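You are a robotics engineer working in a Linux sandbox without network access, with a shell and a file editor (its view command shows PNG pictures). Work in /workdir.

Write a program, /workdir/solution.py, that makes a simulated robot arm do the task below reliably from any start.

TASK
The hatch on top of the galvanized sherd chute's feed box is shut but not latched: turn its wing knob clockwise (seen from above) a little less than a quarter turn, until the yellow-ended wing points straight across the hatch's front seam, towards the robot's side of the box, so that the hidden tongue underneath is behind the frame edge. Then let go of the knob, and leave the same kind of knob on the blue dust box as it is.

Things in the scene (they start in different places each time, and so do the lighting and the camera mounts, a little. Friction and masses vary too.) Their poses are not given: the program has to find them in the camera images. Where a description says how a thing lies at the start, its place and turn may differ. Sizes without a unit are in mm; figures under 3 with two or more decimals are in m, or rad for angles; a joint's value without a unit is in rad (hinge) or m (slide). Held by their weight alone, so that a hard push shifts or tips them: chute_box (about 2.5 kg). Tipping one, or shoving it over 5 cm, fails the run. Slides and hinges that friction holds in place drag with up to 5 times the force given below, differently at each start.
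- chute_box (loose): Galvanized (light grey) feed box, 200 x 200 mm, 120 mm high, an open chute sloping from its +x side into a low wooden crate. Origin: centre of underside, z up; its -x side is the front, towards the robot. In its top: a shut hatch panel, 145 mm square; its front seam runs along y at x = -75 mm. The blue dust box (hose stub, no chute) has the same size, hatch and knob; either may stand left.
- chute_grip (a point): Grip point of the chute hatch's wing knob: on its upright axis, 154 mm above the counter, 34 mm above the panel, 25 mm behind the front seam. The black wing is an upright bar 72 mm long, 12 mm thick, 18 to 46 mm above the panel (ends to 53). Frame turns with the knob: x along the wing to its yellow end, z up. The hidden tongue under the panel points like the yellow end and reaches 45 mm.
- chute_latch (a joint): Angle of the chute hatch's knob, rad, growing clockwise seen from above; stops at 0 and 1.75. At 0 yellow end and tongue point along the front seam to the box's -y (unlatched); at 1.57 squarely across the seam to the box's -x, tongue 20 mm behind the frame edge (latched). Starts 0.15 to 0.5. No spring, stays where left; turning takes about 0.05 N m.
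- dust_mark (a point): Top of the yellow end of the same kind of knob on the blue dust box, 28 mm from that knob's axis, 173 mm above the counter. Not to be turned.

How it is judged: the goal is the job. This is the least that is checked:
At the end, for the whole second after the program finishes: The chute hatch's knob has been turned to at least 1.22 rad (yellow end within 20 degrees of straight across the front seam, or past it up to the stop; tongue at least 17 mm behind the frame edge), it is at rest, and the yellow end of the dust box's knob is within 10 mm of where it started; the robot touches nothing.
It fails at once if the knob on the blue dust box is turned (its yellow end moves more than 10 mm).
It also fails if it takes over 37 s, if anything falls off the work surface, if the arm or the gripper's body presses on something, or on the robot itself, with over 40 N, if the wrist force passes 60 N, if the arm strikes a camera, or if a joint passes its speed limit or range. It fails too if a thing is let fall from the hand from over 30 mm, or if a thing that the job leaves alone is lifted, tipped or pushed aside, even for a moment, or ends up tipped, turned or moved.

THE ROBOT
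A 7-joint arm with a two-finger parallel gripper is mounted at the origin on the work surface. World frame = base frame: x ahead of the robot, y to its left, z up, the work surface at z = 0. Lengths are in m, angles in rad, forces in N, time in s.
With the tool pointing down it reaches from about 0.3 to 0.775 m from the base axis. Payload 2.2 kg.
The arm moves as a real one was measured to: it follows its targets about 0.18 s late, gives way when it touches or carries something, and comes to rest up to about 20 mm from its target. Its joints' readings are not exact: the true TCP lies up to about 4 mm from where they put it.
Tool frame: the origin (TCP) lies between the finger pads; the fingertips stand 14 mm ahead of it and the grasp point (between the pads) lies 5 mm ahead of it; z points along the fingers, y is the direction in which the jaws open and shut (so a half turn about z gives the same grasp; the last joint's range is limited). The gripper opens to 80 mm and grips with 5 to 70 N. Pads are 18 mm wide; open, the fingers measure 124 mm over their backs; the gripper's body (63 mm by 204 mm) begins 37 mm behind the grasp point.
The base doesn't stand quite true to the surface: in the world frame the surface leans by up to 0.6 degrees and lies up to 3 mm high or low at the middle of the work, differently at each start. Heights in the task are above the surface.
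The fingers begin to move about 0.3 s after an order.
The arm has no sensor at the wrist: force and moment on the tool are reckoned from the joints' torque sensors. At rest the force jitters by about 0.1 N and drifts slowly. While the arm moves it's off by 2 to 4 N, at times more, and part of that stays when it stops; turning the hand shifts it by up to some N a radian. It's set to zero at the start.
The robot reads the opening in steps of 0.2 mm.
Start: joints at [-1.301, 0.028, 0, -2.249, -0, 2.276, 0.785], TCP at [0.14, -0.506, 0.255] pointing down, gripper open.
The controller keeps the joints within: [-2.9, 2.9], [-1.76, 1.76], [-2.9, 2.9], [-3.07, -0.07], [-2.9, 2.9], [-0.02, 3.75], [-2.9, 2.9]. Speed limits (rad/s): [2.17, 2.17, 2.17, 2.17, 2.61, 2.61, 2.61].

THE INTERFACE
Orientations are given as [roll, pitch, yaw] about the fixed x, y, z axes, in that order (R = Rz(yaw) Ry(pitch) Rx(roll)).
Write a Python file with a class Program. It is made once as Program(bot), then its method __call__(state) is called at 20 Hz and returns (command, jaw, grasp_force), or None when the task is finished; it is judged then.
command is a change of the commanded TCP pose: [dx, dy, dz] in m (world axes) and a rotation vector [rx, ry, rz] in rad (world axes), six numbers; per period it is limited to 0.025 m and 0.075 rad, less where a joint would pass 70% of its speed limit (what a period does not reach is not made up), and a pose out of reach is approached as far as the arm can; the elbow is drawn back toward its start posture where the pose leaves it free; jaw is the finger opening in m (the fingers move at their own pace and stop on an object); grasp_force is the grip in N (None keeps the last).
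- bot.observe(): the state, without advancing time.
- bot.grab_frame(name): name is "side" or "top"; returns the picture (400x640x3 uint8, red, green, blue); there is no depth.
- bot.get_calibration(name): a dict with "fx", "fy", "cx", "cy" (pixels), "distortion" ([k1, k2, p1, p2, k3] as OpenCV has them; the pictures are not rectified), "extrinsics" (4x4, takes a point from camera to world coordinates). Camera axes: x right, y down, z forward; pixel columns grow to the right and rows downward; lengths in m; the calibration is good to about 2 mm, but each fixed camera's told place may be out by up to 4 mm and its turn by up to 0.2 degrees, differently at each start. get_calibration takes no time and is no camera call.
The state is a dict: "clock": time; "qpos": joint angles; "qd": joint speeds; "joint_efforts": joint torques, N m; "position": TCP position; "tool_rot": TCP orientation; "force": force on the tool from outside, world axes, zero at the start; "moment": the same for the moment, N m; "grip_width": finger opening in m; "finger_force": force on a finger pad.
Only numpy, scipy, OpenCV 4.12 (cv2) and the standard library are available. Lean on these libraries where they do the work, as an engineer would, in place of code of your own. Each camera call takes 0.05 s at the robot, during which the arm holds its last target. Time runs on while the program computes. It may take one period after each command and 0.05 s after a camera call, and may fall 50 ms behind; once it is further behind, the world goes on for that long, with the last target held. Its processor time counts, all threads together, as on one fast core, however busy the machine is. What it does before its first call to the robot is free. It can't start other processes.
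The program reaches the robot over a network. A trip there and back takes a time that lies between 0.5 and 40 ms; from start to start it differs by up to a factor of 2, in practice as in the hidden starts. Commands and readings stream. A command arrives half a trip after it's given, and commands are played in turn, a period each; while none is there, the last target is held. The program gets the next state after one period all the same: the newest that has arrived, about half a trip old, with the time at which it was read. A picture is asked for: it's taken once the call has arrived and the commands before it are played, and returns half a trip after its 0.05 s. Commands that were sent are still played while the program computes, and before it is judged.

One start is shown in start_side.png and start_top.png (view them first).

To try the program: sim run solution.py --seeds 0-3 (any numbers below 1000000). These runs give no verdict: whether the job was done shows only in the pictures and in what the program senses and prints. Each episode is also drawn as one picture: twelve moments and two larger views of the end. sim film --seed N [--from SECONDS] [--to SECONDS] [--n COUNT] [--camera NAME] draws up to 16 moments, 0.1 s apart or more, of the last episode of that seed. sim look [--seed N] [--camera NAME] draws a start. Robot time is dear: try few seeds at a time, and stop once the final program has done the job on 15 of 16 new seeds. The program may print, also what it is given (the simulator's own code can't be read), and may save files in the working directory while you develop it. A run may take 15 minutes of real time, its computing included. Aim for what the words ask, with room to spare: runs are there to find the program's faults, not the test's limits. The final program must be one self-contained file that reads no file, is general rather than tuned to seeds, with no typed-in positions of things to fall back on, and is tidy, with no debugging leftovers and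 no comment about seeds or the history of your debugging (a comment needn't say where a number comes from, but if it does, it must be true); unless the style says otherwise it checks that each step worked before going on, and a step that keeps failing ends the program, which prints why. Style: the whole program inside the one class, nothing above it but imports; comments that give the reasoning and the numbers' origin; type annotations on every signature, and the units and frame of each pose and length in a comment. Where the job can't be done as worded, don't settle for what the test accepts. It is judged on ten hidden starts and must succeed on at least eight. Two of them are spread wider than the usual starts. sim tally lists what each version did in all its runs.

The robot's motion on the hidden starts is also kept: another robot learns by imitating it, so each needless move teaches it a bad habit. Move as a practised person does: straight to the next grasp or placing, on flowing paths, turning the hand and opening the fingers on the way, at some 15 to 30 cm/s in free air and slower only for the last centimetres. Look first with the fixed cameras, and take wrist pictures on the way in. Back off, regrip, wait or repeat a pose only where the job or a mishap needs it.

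View /workdir/start_side.png

View /workdir/start_top.png

```bash
cd /workdir; ls -la; sim --help; sim run --help; sim look --help; nproc; python3 -c "import cv2, scipy; print(cv2.__version__, scipy.__version__)"
```

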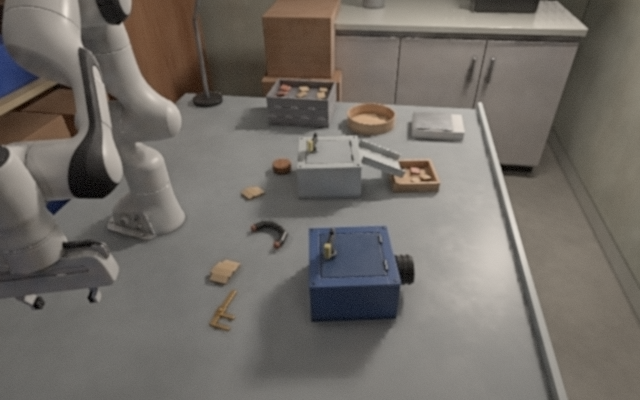

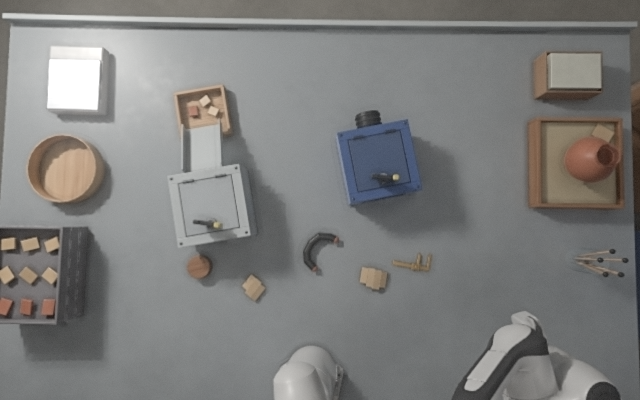

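```text
total 608
drwxr-xr-x  3 agent agent   4096 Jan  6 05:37 .
drwxr-xr-x 23 root  root    4096 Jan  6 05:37 ..
drwxr-xr-x  2 agent agent   4096 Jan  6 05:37 pics
-rw-r--r--  1 agent agent 310711 Jan  1  1970 start_side.png
-rw-r--r--  1 agent agent 296120 Jan  1  1970 start_top.png
usage: sim [-h] {run,look,film,tally} ...

positional arguments:
  {run,look,film,tally}

options:
  -h, --help            show this help message and exit
usage: sim run [-h] [--seeds SEEDS] [--film] program

positional arguments:
  program

options:
  -h, --help     show this help message and exit
  --seeds SEEDS
  --film
usage: sim look [-h] [--seed SEED] [--camera CAMERA]

options:
  -h, --help       show this help message and exit
  --seed SEED
  --camera CAMERA
4
4.12.0 1.16.1
```

```bash
cd /workdir; for s in 1 2 3; do sim look --seed $s --camera top; done; sim look --seed 1; ls -la pics; sim film --help; sim tally
```

```text
picture: /workdir/pics/look_1.png
picture: /workdir/pics/look_2.png
picture: /workdir/pics/look_3.png
picture: /workdir/pics/look_4.png
total 1192
drwxr-xr-x 2 agent agent   4096 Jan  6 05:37 .
drwxr-xr-x 3 agent agent   4096 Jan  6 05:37 ..
-rw-r--r-- 1 agent agent 297503 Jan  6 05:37 look_1.png
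-rw-r--r-- 1 agent agent 302722 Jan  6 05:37 look_2.png
-rw-r--r-- 1 agent agent 299926 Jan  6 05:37 look_3.png
-rw-r--r-- 1 agent agent 306665 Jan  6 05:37 look_4.png
usage: sim film [-h] [--seed SEED] [--from START] [--to STOP] [--n N]
                [--camera CAMERA]

options:
  -h, --help       show this help message and exit
  --seed SEED
  --from START
  --to STOP
  --n N
  --camera CAMERA
no runs yet
```

```bash
cd /workdir; mkdir -p data; cat > cap.py <<'E'
import numpy as np, pickle, time, os
class Program:
    def __init__(self, bot):
        d={}
        for n in ("top","side"):
            d[n]=[bot.grab_frame(n) for _ in range(2)]
            d[n+"_cal"]=bot.get_calibration(n)
        d["state"]=bot.observe()
        k=len(os.listdir("/workdir/data"))
        pickle.dump(d,open(f"/workdir/data/{k:03d}.pkl","wb"))
        if k==0: print(d["state"],d["top_cal"],d["side_cal"])
    def __call__(self,s): return None
E
sim run cap.py --seeds 0-0; ls data
```

```bash
cd /workdir; python3 -c "
import cv2,numpy as np
i=[cv2.imread(f'pics/look_{k}.png') for k in (1,2,3,4)]
cv2.imwrite('m.png',np.vstack([np.hstack(i[:2]),np.hstack(i[2:])]))"
```

View /workdir/m.png

```text
seed 0: ran (1.55 s)
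  peaks (forces smoothed over 0.04 s; joint_speed as a share of its limit): {'wrist_N': 0.04, 'joint_speed': 0.0}
  printed:
    {'clock': 0.25, 'qpos': array([-1.30109690e+00,  2.75869774e-02,  1.05411065e-04, -2.25263215e+00,
           -5.85690087e-08,  2.27659954e+00,  7.85400715e-01]), 'qd': array([ 1.63824117e-03, -5.00070303e-06,  2.16770628e-03,  1.05635581e-03,
           -4.03562721e-04,  6.53783481e-04, -1.72727579e-03]), 'joint_efforts': array([-2.65006677e-02, -2.93142730e+01,  2.07026931e-03,  2.15230756e+01,
            4.86181042e-01,  2.43446725e+00,  2.20281799e-02]), 'position': array([ 0.13954517, -0.50459574,  0.2531468 ]), 'tool_rot': array([-3.1415898 ,  0.00361958, -1.30099519]), 'force': array([-0.03850838, -0.08070442,  0.01043347]), 'moment': array([-0.00012555,  0.00218421, -0.00406469]), 'finger_force': 0.0, 'grip_width': 0.08058499999999999} {'fx': 420.4804109959797, 'fy': 420.4804109959797, 'cx': 322.487557614082, 'cy': 197.8269488510471, 'distortion': array([0.0235041, 0.       , 0.       , 0.       , 0.       ]), 'extrinsics': array([[-0.00593108, -0.99707719,  0.07617014,  0.42043454],
           [-0.99997707,  0.00616289,  0.0028086 , -0.03808222],
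           [-0.00326982, -0.07615174, -0.99709088,  1.26147756],
           [ 0.        ,  0.        ,  0.        ,  1.        ]])} {'fx': 427.88083828952455, 'fy': 427.88083828952455, 'cx': 322.76139279608844, 'cy': 201.40127169091105, 'distortion': array([0.01570266, 0.        , 0.        , 0.        , 0.        ]), 'extrinsics': array([[ 0.97776876,  0.13051195, -0.16411851,  0.69651414],
           [ 0.20944316, -0.57020934,  0.79435186, -0.93604438],
           [ 0.01009051, -0.81106593, -0.58486771,  0.7904719 ],
           [ 0.        ,  0.        ,  0.        ,  1.        ]])}
1 run
000.pkl
```

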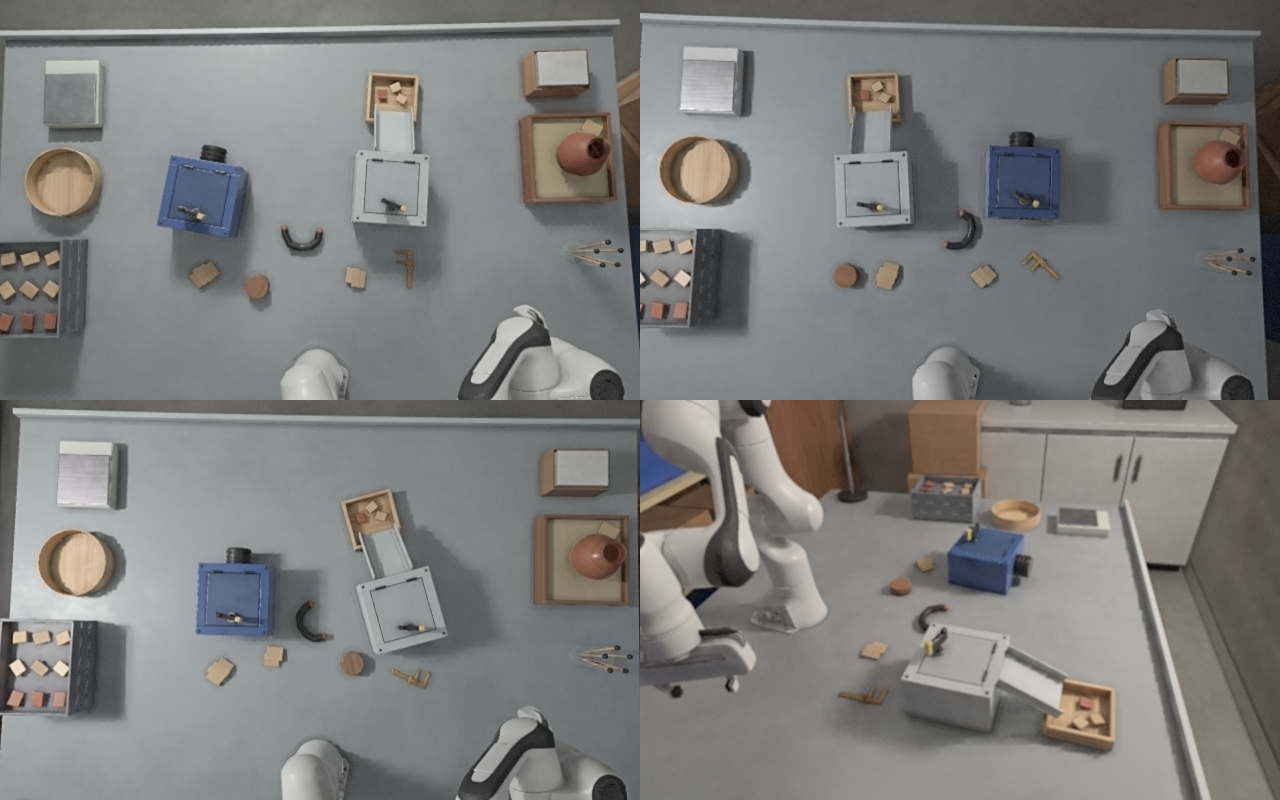

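```bash
cd /workdir; sed -i 's/k=len(os.listdir("\/workdir\/data"))/k=time.time_ns()/; s/if k==0.*/print(k)/' cap.py; sim run cap.py --seeds 1-11 | grep -v -e peaks -e printed; ls data
cat > rect.py <<'E'
import pickle,glob,cv2,numpy as np
def load(): return [pickle.load(open(f,'rb')) for f in sorted(glob.glob('/workdir/data/*.pkl'))]
def proj(c,P):
    T=np.linalg.inv(c['extrinsics']);K=np.array([[c['fx'],0,c['cx']],[0,c['fy'],c['cy']],[0,0,1]])
    return cv2.projectPoints(np.asarray(P,float).reshape(-1,3),cv2.Rodrigues(T[:3,:3])[0],T[:3,3],K,np.array(c['distortion']))[0].reshape(-1,2)
if __name__=="__main__":
    D=load()
    ims=[d['top'][0][40:300,120:500,::-1] for d in D]
    cv2.imwrite('m.png',np.vstack([np.hstack(ims[i:i+4]) for i in (0,4,8)]))
    d=D[0]
    cv2.imwrite('z.png',np.hstack([cv2.resize(d['top'][0][150:260,155:265,::-1],None,fx=7,fy=7,interpolation=cv2.INTER_CUBIC),cv2.resize(d['side'][0][110:220,280:390,::-1],None,fx=7,fy=7,interpolation=cv2.INTER_CUBIC)]))
    print(np.std(d['top'][0].astype(float)-d['top'][1]))
E
python3 rect.py
```

View /workdir/m.png

View /workdir/z.png

```text
seed 1: ran (1.57 s)
    1799213875624298658
seed 2: ran (1.57 s)
    1799213875613697129
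seed 3: ran (1.57 s)
    1799213875610127969
seed 4: ran (1.57 s)
    1799213876228861522
seed 5: ran (1.57 s)
    1799213879190105756
seed 6: ran (1.55 s)
    1799213879353747106
seed 7: ran (1.54 s)
    1799213878908472153
seed 8: ran (1.57 s)
    1799213880392918124
seed 9: ran (1.55 s)
    1799213882021005837
seed 10: ran (1.54 s)
    1799213882455854401
seed 11: ran (1.57 s)
    1799213882835260848
11 run
000.pkl
1799213875610127969.pkl
1799213875613697129.pkl
1799213875624298658.pkl
1799213876228861522.pkl
1799213878908472153.pkl
1799213879190105756.pkl
1799213879353747106.pkl
1799213880392918124.pkl
1799213882021005837.pkl
1799213882455854401.pkl
1799213882835260848.pkl
1.925250272080598
```

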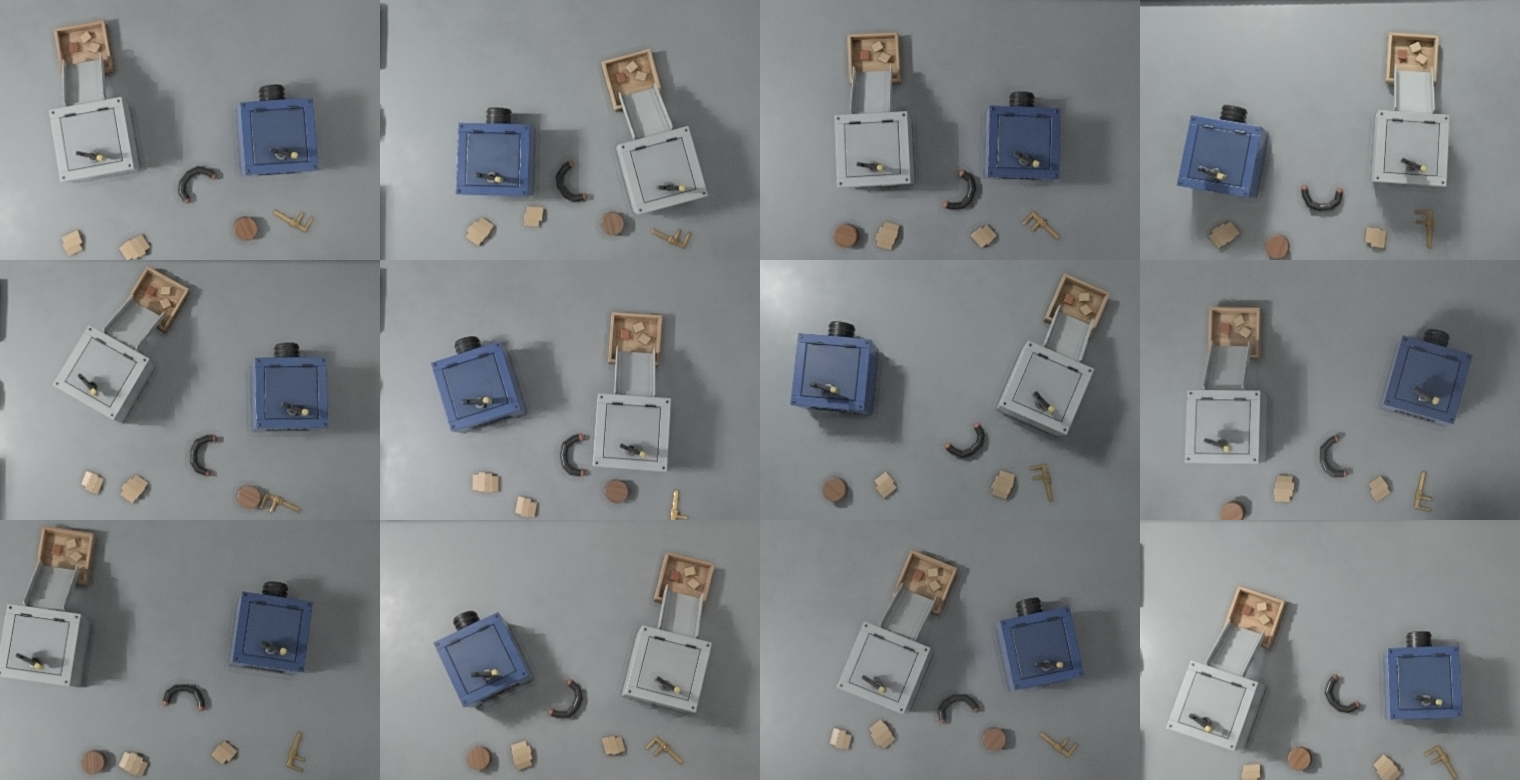

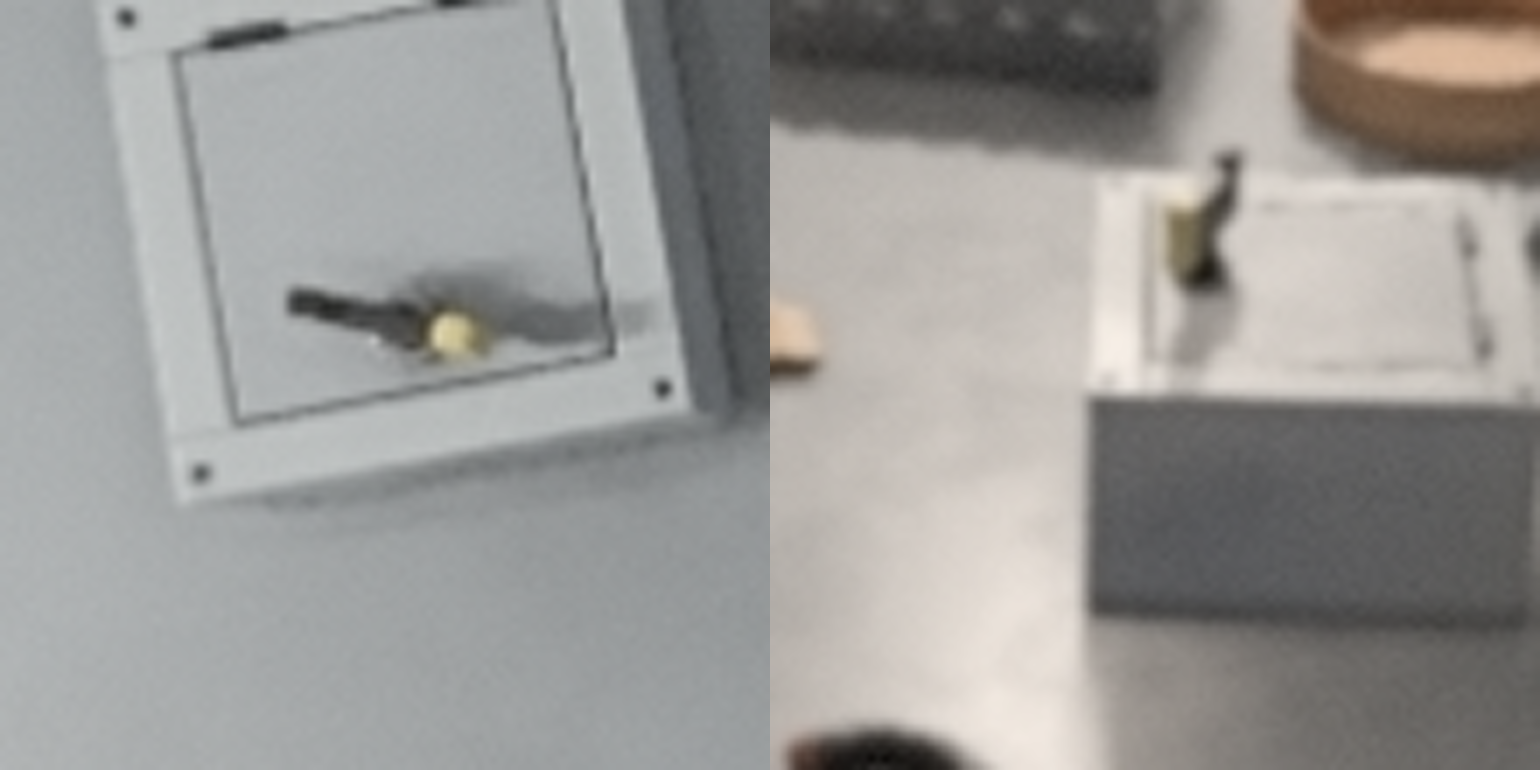

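```bash
cd /workdir; cat > v1.py <<'E'
from rect import *
import time
from scipy import ndimage, optimize
D=load()
def samp(img,c,P):
    P=np.asarray(P); T=c['extrinsics']; q=(P-T[:3,3])@T[:3,:3]; u=q[...,:2]/q[...,2:]
    u=u*(1+c['distortion'][0]*(u**2).sum(-1,keepdims=True))
    return cv2.remap(img,(u[...,0]*c['fx']+c['cx']).astype('f4'),(u[...,1]*c['fy']+c['cy']).astype('f4'),cv2.INTER_CUBIC)
def R(a): return np.array([[np.cos(a),-np.sin(a)],[np.sin(a),np.cos(a)]])
def outline(h,n=30):
    s=np.linspace(-h,h,n);o=np.full(n,h)
    return np.vstack([np.c_[o,s],np.c_[-o,s],np.c_[s,o],np.c_[s,-o]])
out=[];acc=[];sd=[]
for d in D:
    t=time.time()
    img=np.mean(d['top'],0).astype('f4');c=d['top_cal']
    g=np.log(img.mean(2)+10); bh=np.minimum(cv2.morphologyEx(g,cv2.MORPH_BLACKHAT,np.ones((3,3))),.3)
    xs=np.arange(.15,.9,.0025);ys=np.arange(-.65,.65,.0025)
    G=np.stack(np.meshgrid(xs,ys,[.12],indexing='ij'),-1)[:,:,0]
    B=samp(bh,c,G);C=cv2.blur(samp(img,c,G),(25,25));blue=(C[...,2]-C[...,0])/(C.sum(2)+1)
    best=(-1,)
    for a in np.radians(np.arange(-45,45,3)):
        k=np.zeros((91,91),'f4');p=np.round(outline(.074,60)@R(a).T/.0025+45).astype(int);k[p[:,0],p[:,1]]=1
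        k=cv2.GaussianBlur(k,(0,0),.8);k/=k.sum();k2=cv2.GaussianBlur(k,(0,0),3)
        s=cv2.filter2D(B,-1,k-k2);s[blue>.1]=0
        i=np.unravel_index(s.argmax(),s.shape)
        if s[i]>best[0]:best=(s[i],xs[i[0]],ys[i[1]],a,blue[i],blue.max())
    bs=cv2.GaussianBlur(bh,(0,0),.7)
    def f(p):
        P=outline(p[3]/1e3)@R(p[2]/100).T+p[:2]/1e3
        uv=proj(c,np.c_[P,np.full(len(P),.12)])
        return -ndimage.map_coordinates(bs,uv.T[::-1],order=1).mean()
    p0=np.array([best[1]*1e3,best[2]*1e3,best[3]*100,74])
    r=optimize.minimize(f,p0,method='Nelder-Mead',options=dict(initial_simplex=np.vstack([p0,p0+2*np.eye(4)]),xatol=.05))
    print(np.round(best,3),r.x.round(1),round(r.fun,3),round(time.time()-t,2))
    p=r.x;s=np.arange(.12,-.12,-.00065)
    L=np.stack(np.meshgrid(s,s,indexing='ij'),-1)@R(p[2]/100).T+p[:2]/1e3
    out.append(samp(img,c,np.dstack([L,np.full(L.shape[:2],.12)])))
    sd.append(samp(np.mean(d['side'],0).astype('f4'),d['side_cal'],np.dstack([L,np.full(L.shape[:2],.12)])))
for n,o in (('m',out),('z',sd)):
  cv2.imwrite(n+'.png',np.vstack([np.hstack(o[i:i+4]) for i in (0,4,8)])[...,::-1])
E
python3 v1.py
```

View /workdir/m.png

View /workdir/z.png

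```text
[0.091 0.563 0.27  0.157 0.009 0.168] [562.5 270.   17.7  73.9] -0.151 0.24
[ 0.09   0.46  -0.228  0.262  0.012  0.165] [ 459.7 -228.9   28.3   73.3] -0.165 0.23
[0.089 0.53  0.217 0.052 0.013 0.173] [531.3 217.6   7.6  73.7] -0.154 0.22
[ 0.085  0.533 -0.215 -0.105  0.009  0.162] [ 532.1 -213.8   -8.8   73. ] -0.155 0.22
[ 0.098  0.64   0.275 -0.524  0.008  0.16 ] [639.8 273.9 -50.6  73.2] -0.16 0.23
[ 0.098  0.468 -0.145 -0.052  0.013  0.159] [ 467.9 -145.8   -4.4   73.3] -0.16 0.23
[ 0.098  0.58  -0.265 -0.419  0.014  0.157] [ 579.7 -265.3  -42.6   73. ] -0.162 0.23
[0.074 0.485 0.292 0.    0.012 0.145] [4.855e+02 2.933e+02 3.000e-01 7.390e+01] -0.135 0.22
[ 0.095  0.585  0.412 -0.105  0.009  0.167] [584.9 412.2 -11.6  73.4] -0.153 0.22
[ 0.094  0.535 -0.268 -0.262  0.006  0.147] [ 535.5 -266.6  -27.9   73.4] -0.159 0.22
[ 0.102  0.51   0.182 -0.367  0.01   0.167] [509.4 183.5 -36.   73.6] -0.165 0.22
[ 0.084  0.433  0.35  -0.314  0.006  0.16 ] [433.  350.7 -32.8  73.1] -0.143 0.22
[ WARN:0@3.319] global loadsave.cpp:1063 imwrite_ Unsupported depth image for selected encoder is fallbacked to CV_8U.
```

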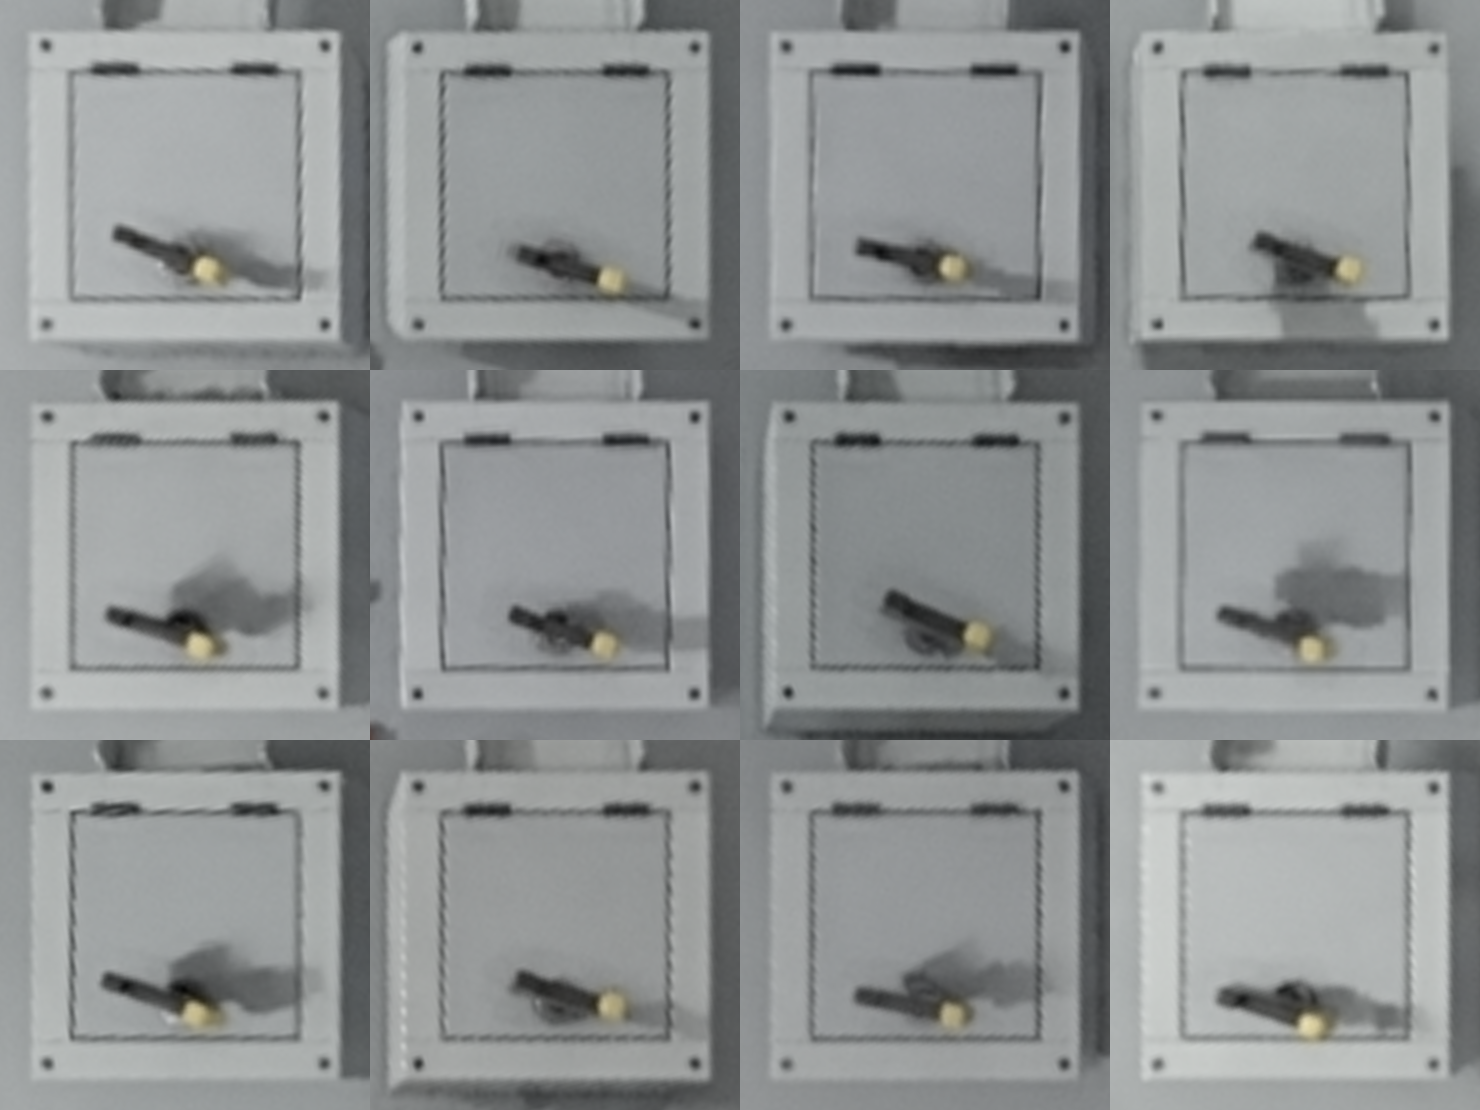

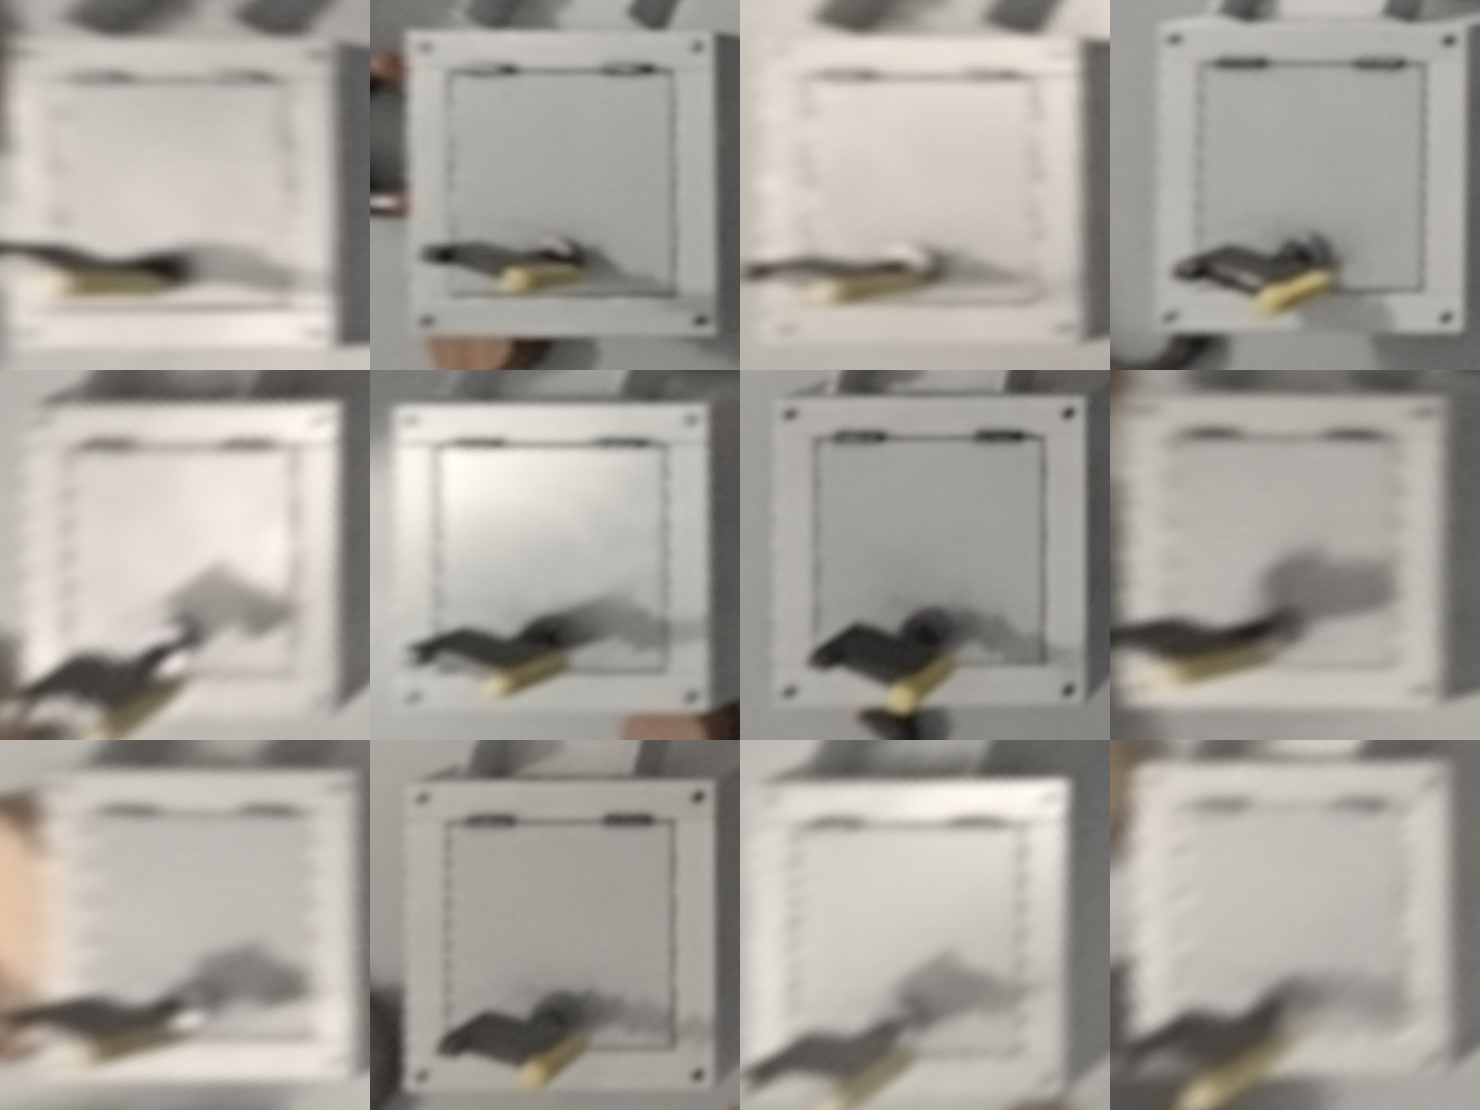

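```bash
cd /workdir; cat > solution.py <<'E'
from typing import Any, Generator, Optional

import cv2
import numpy as np
from scipy import ndimage, optimize
from scipy.spatial.transform import Rotation


class Program:
    """Latch the chute hatch: find its knob, pinch the wing from above, turn it, let go.

    Lengths are in m, angles in rad, forces in N, times in s. The frame is the world's
    unless a comment names another. A "pose" is [x, y, z, yaw] of the TCP with the tool
    pointing straight down. A "box" is [x, y, yaw] of the feed box's centre.
    """

    Command = tuple[np.ndarray, float, float]  # pose change, jaw opening (m), grip (N)
    Steps = Generator[Command, None, None]

    class Failure(Exception):
        """A step did not work; the message says why."""

    # Geometry from the task text. Heights are above the counter.
    PANEL_Z = 0.120
    SEAM_HALF = 0.0737  # box frame: midway between panel edge (72.5 mm) and frame (75 mm)
    KNOB_X = -0.050  # box frame: the axis is 25 mm behind the seam at x = -75 mm
    YELLOW_RADIUS = 0.028  # from the knob's axis
    WING_TOP_Z = 0.166
    GRASP_Z = 0.159  # TCP: the grasp point, 5 mm lower, is at the knob's 154 mm
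    CLEAR_Z = 0.205  # TCP: the fingertips, 14 mm lower, clear the wing's ends by 18 mm
    LEAVE_Z = 0.240  # TCP: high enough for the side camera to see under the hand
    LATCHED = np.pi / 2  # knob angle with the yellow end squarely across the seam

    PERIOD = 0.05
    LAG_PERIODS = 4  # the arm follows 0.18 s late, plus the network
    SPEED = 0.28  # m/s in free air
    YAW_RATE = 1.2  # rad/s in free air; the command limit is 1.5
    TURN_RATE = 0.9  # rad/s with the wing in hand
    JAW_OPEN = 0.050  # 19 mm to spare on each side of the 12 mm wing
    GRIP = 40.0  # on 18 mm pads this carries 0.7 N m; the knob drags with at most 0.25

    def __init__(self, bot: Any) -> None:
        self.bot = bot
        self.cameras = {name: bot.get_calibration(name) for name in ("top", "side")}
        self.state = bot.observe()
        self.jaw = self.JAW_OPEN
        self.history = [self.pose()]  # wanted poses, one a period
        self.sent_position = self.pose()[:3]  # the controller's target, summed up
        self.sent_rotation = self.rotation()
        self.trim = np.zeros(6)  # added to the wanted pose: shift (m), rotation vector (rad)
        self.steps = self.job()

    def __call__(self, state: dict) -> Optional[Command]:
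        self.state = state
        try:
            return next(self.steps, None)
        except self.Failure as failure:
            print(f"Stopped: {failure}")
            return None

    # ---------------------------------------------------------------- vision

    @staticmethod
    def turned(points: np.ndarray, yaw: float) -> np.ndarray:
        """Plane points (..., 2) turned anticlockwise about the origin by yaw."""
        c, s = np.cos(yaw), np.sin(yaw)
        return points @ np.array([[c, s], [-s, c]])

    def pixels(self, camera: str, xy: np.ndarray, z: float) -> np.ndarray:
        """Pixel (column, row) of world points xy (..., 2) at height z."""
        cal = self.cameras[camera]
        to_camera = np.linalg.inv(cal["extrinsics"])
        matrix = np.array([[cal["fx"], 0, cal["cx"]], [0, cal["fy"], cal["cy"]], [0, 0, 1]])
        points = np.insert(xy.reshape(-1, 2), 2, z, axis=1)
        uv, _ = cv2.projectPoints(points, cv2.Rodrigues(to_camera[:3, :3])[0],
                                  to_camera[:3, 3], matrix, np.asarray(cal["distortion"]))
        return uv.reshape(xy.shape)

    def sample(self, image: np.ndarray, camera: str, xy: np.ndarray, z: float) -> np.ndarray:
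        """Values of a one-channel image where world points xy (..., 2) at height z appear."""
        uv = self.pixels(camera, xy, z)
        return ndimage.map_coordinates(image, [uv[..., 1], uv[..., 0]], order=1)

    def seam(self, count: int) -> np.ndarray:
        """Points (4 * count, 2) round the hatch's seam, in the box frame."""
        edge = self.SEAM_HALF * np.c_[np.ones(count), np.linspace(-1, 1, count)]
        return np.vstack([self.turned(edge, k * np.pi / 2) for k in range(4)])

    def knob_axis(self, box: np.ndarray) -> np.ndarray:
        """World xy of the knob's axis."""
        return box[:2] + self.turned(np.array([self.KNOB_X, 0.0]), box[2])

    @staticmethod
    def wing_heading(box: np.ndarray, angle: Any) -> Any:
        """World heading of the yellow end: the box's -y at angle 0, then clockwise."""
        return box[2] - np.pi / 2 - angle

    def along_wing(self, box: np.ndarray, angles: np.ndarray, reach: float) -> np.ndarray:
        """World xy (n, 2), for each knob angle, of the point `reach` toward the yellow end."""
        heading = self.wing_heading(box, angles)
        return self.knob_axis(box) + reach * np.c_[np.cos(heading), np.sin(heading)]

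    @staticmethod
    def yellowness(picture: np.ndarray) -> np.ndarray:
        """How far red and green both exceed blue, less any orange cast (wood), per pixel."""
        red, green, blue = np.moveaxis(picture, 2, 0)
        return np.minimum(red, green) - blue - 0.5 * np.abs(red - green)

    def find_box(self, picture: np.ndarray) -> tuple[np.ndarray, float]:
        """Box whose dark seam square fits the top picture best, and the fit's contrast.

        The square repeats every quarter turn, so the yaw is only known up to that.
        """
        # Thin dark lines, in log brightness so that the lighting drops out. The cap
        # keeps black clutter from outweighing the fainter seam.
        lines = cv2.morphologyEx(np.log(picture.mean(axis=2) + 10), cv2.MORPH_BLACKHAT,
                                 np.ones((3, 3)))
        lines = np.minimum(lines, 0.3)
        # The dust box has the same seam. Its blue share is about 0.16, the grey one's 0.01.
        blue = cv2.blur((picture[..., 2] - picture[..., 0]) / (picture.sum(axis=2) + 1), (25, 25))

        # Coarse search on a map of all that the arm can reach, a cell being about a pixel.
        cell, half = 0.0025, 48
        grid = np.stack(np.meshgrid(np.arange(0.15, 0.9, cell), np.arange(-0.75, 0.75, cell),
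                                    indexing="ij"), axis=-1)
        knots = self.pixels("top", grid[::10, ::10], self.PANEL_Z)
        index = np.indices(grid.shape[:2]) / 10
        maps = [ndimage.map_coordinates(knots[..., k], index, order=1, mode="nearest")
                .astype(np.float32) for k in range(2)]
        line_map = cv2.remap(lines, *maps, cv2.INTER_LINEAR)
        is_grey = cv2.remap(blue, *maps, cv2.INTER_LINEAR) < 0.07
        best, guess = -np.inf, np.zeros(3)
        for yaw in np.radians(np.arange(-45, 45, 3)):
            kernel = np.zeros((2 * half + 1, 2 * half + 1), np.float32)
            kernel[tuple(np.rint(self.turned(self.seam(60), yaw) / cell + half).astype(int).T)] = 1
            # A line with a negative surround: mere texture scores nothing.
            kernel = cv2.GaussianBlur(kernel, (0, 0), 0.8) - cv2.GaussianBlur(kernel, (0, 0), 3)
            score = cv2.filter2D(line_map, -1, kernel / np.abs(kernel).sum()) * is_grey
            if score.max() > best:
                best = score.max()
                guess = np.r_[grid[np.unravel_index(score.argmax(), score.shape)], yaw]

        smooth, seam = cv2.GaussianBlur(lines, (0, 0), 0.7), self.seam(30)
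        fit = optimize.minimize(
            lambda box: -self.sample(smooth, "top", box[:2] + self.turned(seam, box[2]),
                                     self.PANEL_Z).mean(),
            guess, method="Nelder-Mead",
            options={"initial_simplex": np.vstack([guess, guess + np.diag([cell, cell, 0.03])])})
        return fit.x, -fit.fun

    def find_wing(self, picture: np.ndarray, box: np.ndarray) -> tuple[float, float]:
        """Knob angle in the top picture, and the yellowness found at the wing's end."""
        angles = np.arange(-0.2, 1.95, 0.01)  # a little past both stops
        yellow = self.sample(cv2.GaussianBlur(self.yellowness(picture), (0, 0), 1.5), "top",
                             self.along_wing(box, angles, self.YELLOW_RADIUS), self.WING_TOP_Z)
        grey = cv2.GaussianBlur(picture.mean(axis=2), (0, 0), 1.0)
        tail = np.mean([self.sample(grey, "top", self.along_wing(box, angles, -reach),
                                    self.WING_TOP_Z) for reach in (0.020, 0.026, 0.032)], axis=0)
        best = np.argmax(yellow - 0.5 * tail)  # yellow at one end, black at the other
        return angles[best], yellow[best]

    def survey(self) -> tuple[np.ndarray, float]:
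        """The box and its knob's angle, from the top camera."""
        for _ in range(3):
            picture = self.bot.grab_frame("top").astype(np.float32)
            square, contrast = self.find_box(picture)
            # The front is the side with the knob; it is never the one facing away.
            boxes = [square + [0, 0, k * np.pi / 2] for k in (-1, 0, 1)]
            wings = [self.find_wing(picture, box) for box in boxes]
            side = int(np.argmax([yellow for _, yellow in wings]))
            print(contrast, wings)
            if contrast > 0.07 and wings[side][1] > 12:
                return boxes[side], wings[side][0]
        raise self.Failure("no grey hatch with a yellow-ended knob in the top picture")

    # ---------------------------------------------------------------- motion

    def rotation(self) -> Rotation:
        """Measured orientation of the tool."""
        return Rotation.from_euler("xyz", self.state["tool_rot"])

    def pose(self) -> np.ndarray:
        """Measured pose. The yaw is kept within +-pi of 0."""
        return np.r_[self.state["position"], self.state["tool_rot"][2]]

    @staticmethod
    def downward(yaw: float) -> Rotation:
        return Rotation.from_euler("xyz", [np.pi, 0, yaw])

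    @staticmethod
    def ease(t: float, duration: float, rise: float, fall: float) -> float:
        """Share (0..1) of a move done at time t: sine ramps round a steady speed."""
        t = float(np.clip(t, 0, duration))
        up, down = min(t, rise), max(t - duration + fall, 0)
        done = (t - up / 2 - rise / (2 * np.pi) * np.sin(np.pi * up / rise)
                - down / 2 + fall / (2 * np.pi) * np.sin(np.pi * down / fall))
        return done / (duration - (rise + fall) / 2)

    def error(self) -> np.ndarray:
        due = self.history[-min(self.LAG_PERIODS, len(self.history))]
        return np.r_[due[:3] - self.state["position"],
                     (self.downward(due[3]) * self.rotation().inv()).as_rotvec()]

    def command(self, pose: np.ndarray, gain: Any) -> Command:
        self.trim += gain * self.PERIOD * self.error()
        self.history.append(pose.copy())
        shift = pose[:3] + self.trim[:3] - self.sent_position
        spin = (Rotation.from_rotvec(self.trim[3:]) * self.downward(pose[3])
                * self.sent_rotation.inv()).as_rotvec()
        shift *= 0.025 / max(np.linalg.norm(shift), 0.025)
        spin *= 0.075 / max(np.linalg.norm(spin), 0.075)
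        self.sent_position = self.sent_position + shift
        self.sent_rotation = Rotation.from_rotvec(spin) * self.sent_rotation
        return np.r_[shift, spin], self.jaw, self.GRIP

    def job(self) -> Steps:
        box, angle = self.survey()
        print(box, angle)
        start = self.history[-1]
        goal = np.r_[self.knob_axis(box), self.GRASP_Z, self.wing_heading(box, angle) + np.pi]
        mid = (start[:2] + goal[:2]) / 2
        bow = mid * max(0.38 / np.linalg.norm(mid) - 1, 0)
        T = max(np.linalg.norm(goal[:2] - start[:2]) / self.SPEED, abs(goal[3] - start[3]) / self.YAW_RATE) + 0.8
        for t in np.arange(0, T + 1.5, self.PERIOD):
            s = self.ease(t, T, 0.6, 1.0)
            pose = start + s * (goal - start)
            pose[:2] += 4 * s * (1 - s) * bow
            pose[2] = start[2] + (goal[2] - start[2]) * self.ease(t - T + 0.6, 1.4, 0.5, 0.9)
            yield self.command(pose, 2.0)
        self.jaw = 0.0
        for _ in range(25):
            yield self.command(goal, 0.0)
        turn = self.LATCHED - angle
        T = turn / self.TURN_RATE + 0.4
        for t in np.arange(0, T + 0.8, self.PERIOD):
            pose = goal - [0, 0, 0, turn * self.ease(t, T, 0.4, 0.4)]
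            yield self.command(pose, np.array([0, 0, 1, 1, 1, 2]))
        self.jaw = self.JAW_OPEN
        for _ in range(15):
            yield self.command(pose, 0.0)
        for t in np.arange(0, 1.2, self.PERIOD):
            pose[2] = self.GRASP_Z + (self.LEAVE_Z - self.GRASP_Z) * self.ease(t, 0.8, 0.4, 0.4)
            yield self.command(pose, 1.0)
E
cat > mkdev.sh <<'E'
# solution + logging wrapper
sed 's/^class Program:/class Base:/' solution.py > dev.py
cat >> dev.py <<'P'

import pickle,time
class Program(Base):
    def __init__(self,bot):
        self.log=[];self.frames=[]
        outer=self
        class B:
            def __getattr__(s,n): return getattr(bot,n)
            def grab_frame(s,n):
                f=bot.grab_frame(n);outer.frames.append((n,f));return f
        super().__init__(B())
    def __call__(self,s):
        r=super().__call__(s)
        self.log.append(dict(s,ref=self.history[-1].copy(),trim=self.trim.copy(),sent=self.sent_position.copy(),jaw=self.jaw,err=self.error()))
        if r is None:
            self.bot.grab_frame('side');self.bot.grab_frame('top')
            n=f'/workdir/logs/{time.time_ns()}.pkl';print(n)
            pickle.dump(dict(log=self.log,frames=self.frames,cams=self.cameras),open(n,'wb'))
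        return r
P
E
mkdir -p logs; sh mkdev.sh
cat > vt.py <<'E'
from rect import *
import solution,time
for d in load():
    class B:
        def get_calibration(s,n): return d[n+'_cal']
        def observe(s): return d['state']
        def grab_frame(s,n): return d[n][0]
    p=solution.Program(B());t=time.time();print(p.survey(),round(time.time()-t,2))
E
python3 vt.py; python3 -c "import matplotlib; print('mpl')"
```

```text
0.15025489032268524 [(np.float64(-0.2), np.float32(-6.6617002)), (np.float64(0.3800000000000005), np.float32(31.669285)), (np.float64(0.010000000000000175), np.float32(-6.5990715))]
(array([0.56263227, 0.27001363, 0.17778674]), np.float64(0.3800000000000005)) 0.23
0.16257743537425995 [(np.float64(1.6100000000000017), np.float32(-5.59091)), (np.float64(0.2700000000000004), np.float32(26.9605)), (np.float64(1.4000000000000015), np.float32(-5.6373773))]
(array([ 0.4596727 , -0.22855553,  0.28250936]), np.float64(0.2700000000000004)) 0.24
0.15400557219982147 [(np.float64(-0.2), np.float32(-7.5428095)), (np.float64(0.18000000000000033), np.float32(24.182194)), (np.float64(1.4000000000000015), np.float32(-6.4936147))]
(array([0.5313167 , 0.21754381, 0.07515561]), np.float64(0.18000000000000033)) 0.23
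0.15012380480766296 [(np.float64(1.2300000000000013), np.float32(-5.833918)), (np.float64(0.31000000000000044), np.float32(29.878605)), (np.float64(-0.2), np.float32(-6.3949494))]
(array([ 0.53210818, -0.21388504, -0.08765526]), np.float64(0.31000000000000044)) 0.24
0.1573294997215271 [(np.float64(-0.16999999999999998), np.float32(-5.2573786)), (np.float64(0.34000000000000047), np.float32(28.88005)), (np.float64(0.3700000000000005), np.float32(-5.5273976))]
(array([ 0.63990911,  0.27395834, -0.50593585]), np.float64(0.34000000000000047)) 0.23
0.1589091569185257 [(np.float64(1.3400000000000014), np.float32(-5.9134016)), (np.float64(0.31000000000000044), np.float32(25.992617)), (np.float64(0.3900000000000005), np.float32(-7.130176))]
(array([ 0.46798548, -0.14579744, -0.04313144]), np.float64(0.31000000000000044)) 0.23
0.1558908373117447 [(np.float64(1.940000000000002), np.float32(-7.212593)), (np.float64(0.4000000000000005), np.float32(27.773638)), (np.float64(0.6400000000000008), np.float32(-6.6525083))]
(array([ 0.57974161, -0.26523487, -0.42763255]), np.float64(0.4000000000000005)) 0.23
0.1343826949596405 [(np.float64(-0.2), np.float32(-8.045188)), (np.float64(0.3600000000000005), np.float32(27.374641)), (np.float64(0.5300000000000007), np.float32(-7.9423876))]
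(array([0.48545035, 0.29330067, 0.0020472 ]), np.float64(0.3600000000000005)) 0.24
0.15174926817417145 [(np.float64(-0.0799999999999999), np.float32(-5.8283587)), (np.float64(0.3600000000000005), np.float32(31.313696)), (np.float64(0.4800000000000006), np.float32(-6.6258984))]
(array([ 0.58488564,  0.41211629, -0.11626114]), np.float64(0.3600000000000005)) 0.23
0.15729235112667084 [(np.float64(1.5100000000000016), np.float32(-2.888932)), (np.float64(0.2700000000000004), np.float32(27.256044)), (np.float64(1.940000000000002), np.float32(-2.2332327))]
(array([ 0.5355227 , -0.26659637, -0.27863688]), np.float64(0.2700000000000004)) 0.23
0.16419273614883423 [(np.float64(-0.2), np.float32(-5.9940257)), (np.float64(0.21000000000000035), np.float32(23.098618)), (np.float64(-0.04999999999999988), np.float32(-6.062242))]
(array([ 0.50942789,  0.18353225, -0.36030393]), np.float64(0.21000000000000035)) 0.23
0.1402236372232437 [(np.float64(-0.2), np.float32(-4.673175)), (np.float64(0.3500000000000005), np.float32(31.974306)), (np.float64(0.18000000000000033), np.float32(-4.917634))]
(array([ 0.43291407,  0.35082322, -0.32728601]), np.float64(0.3500000000000005)) 0.24
Traceback (most recent call last):
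  File "<string>", line 1, in <module>
    import matplotlib; print('mpl')
    ^^^^^^^^^^^^^^^^^
ModuleNotFoundError: No module named 'matplotlib'
```

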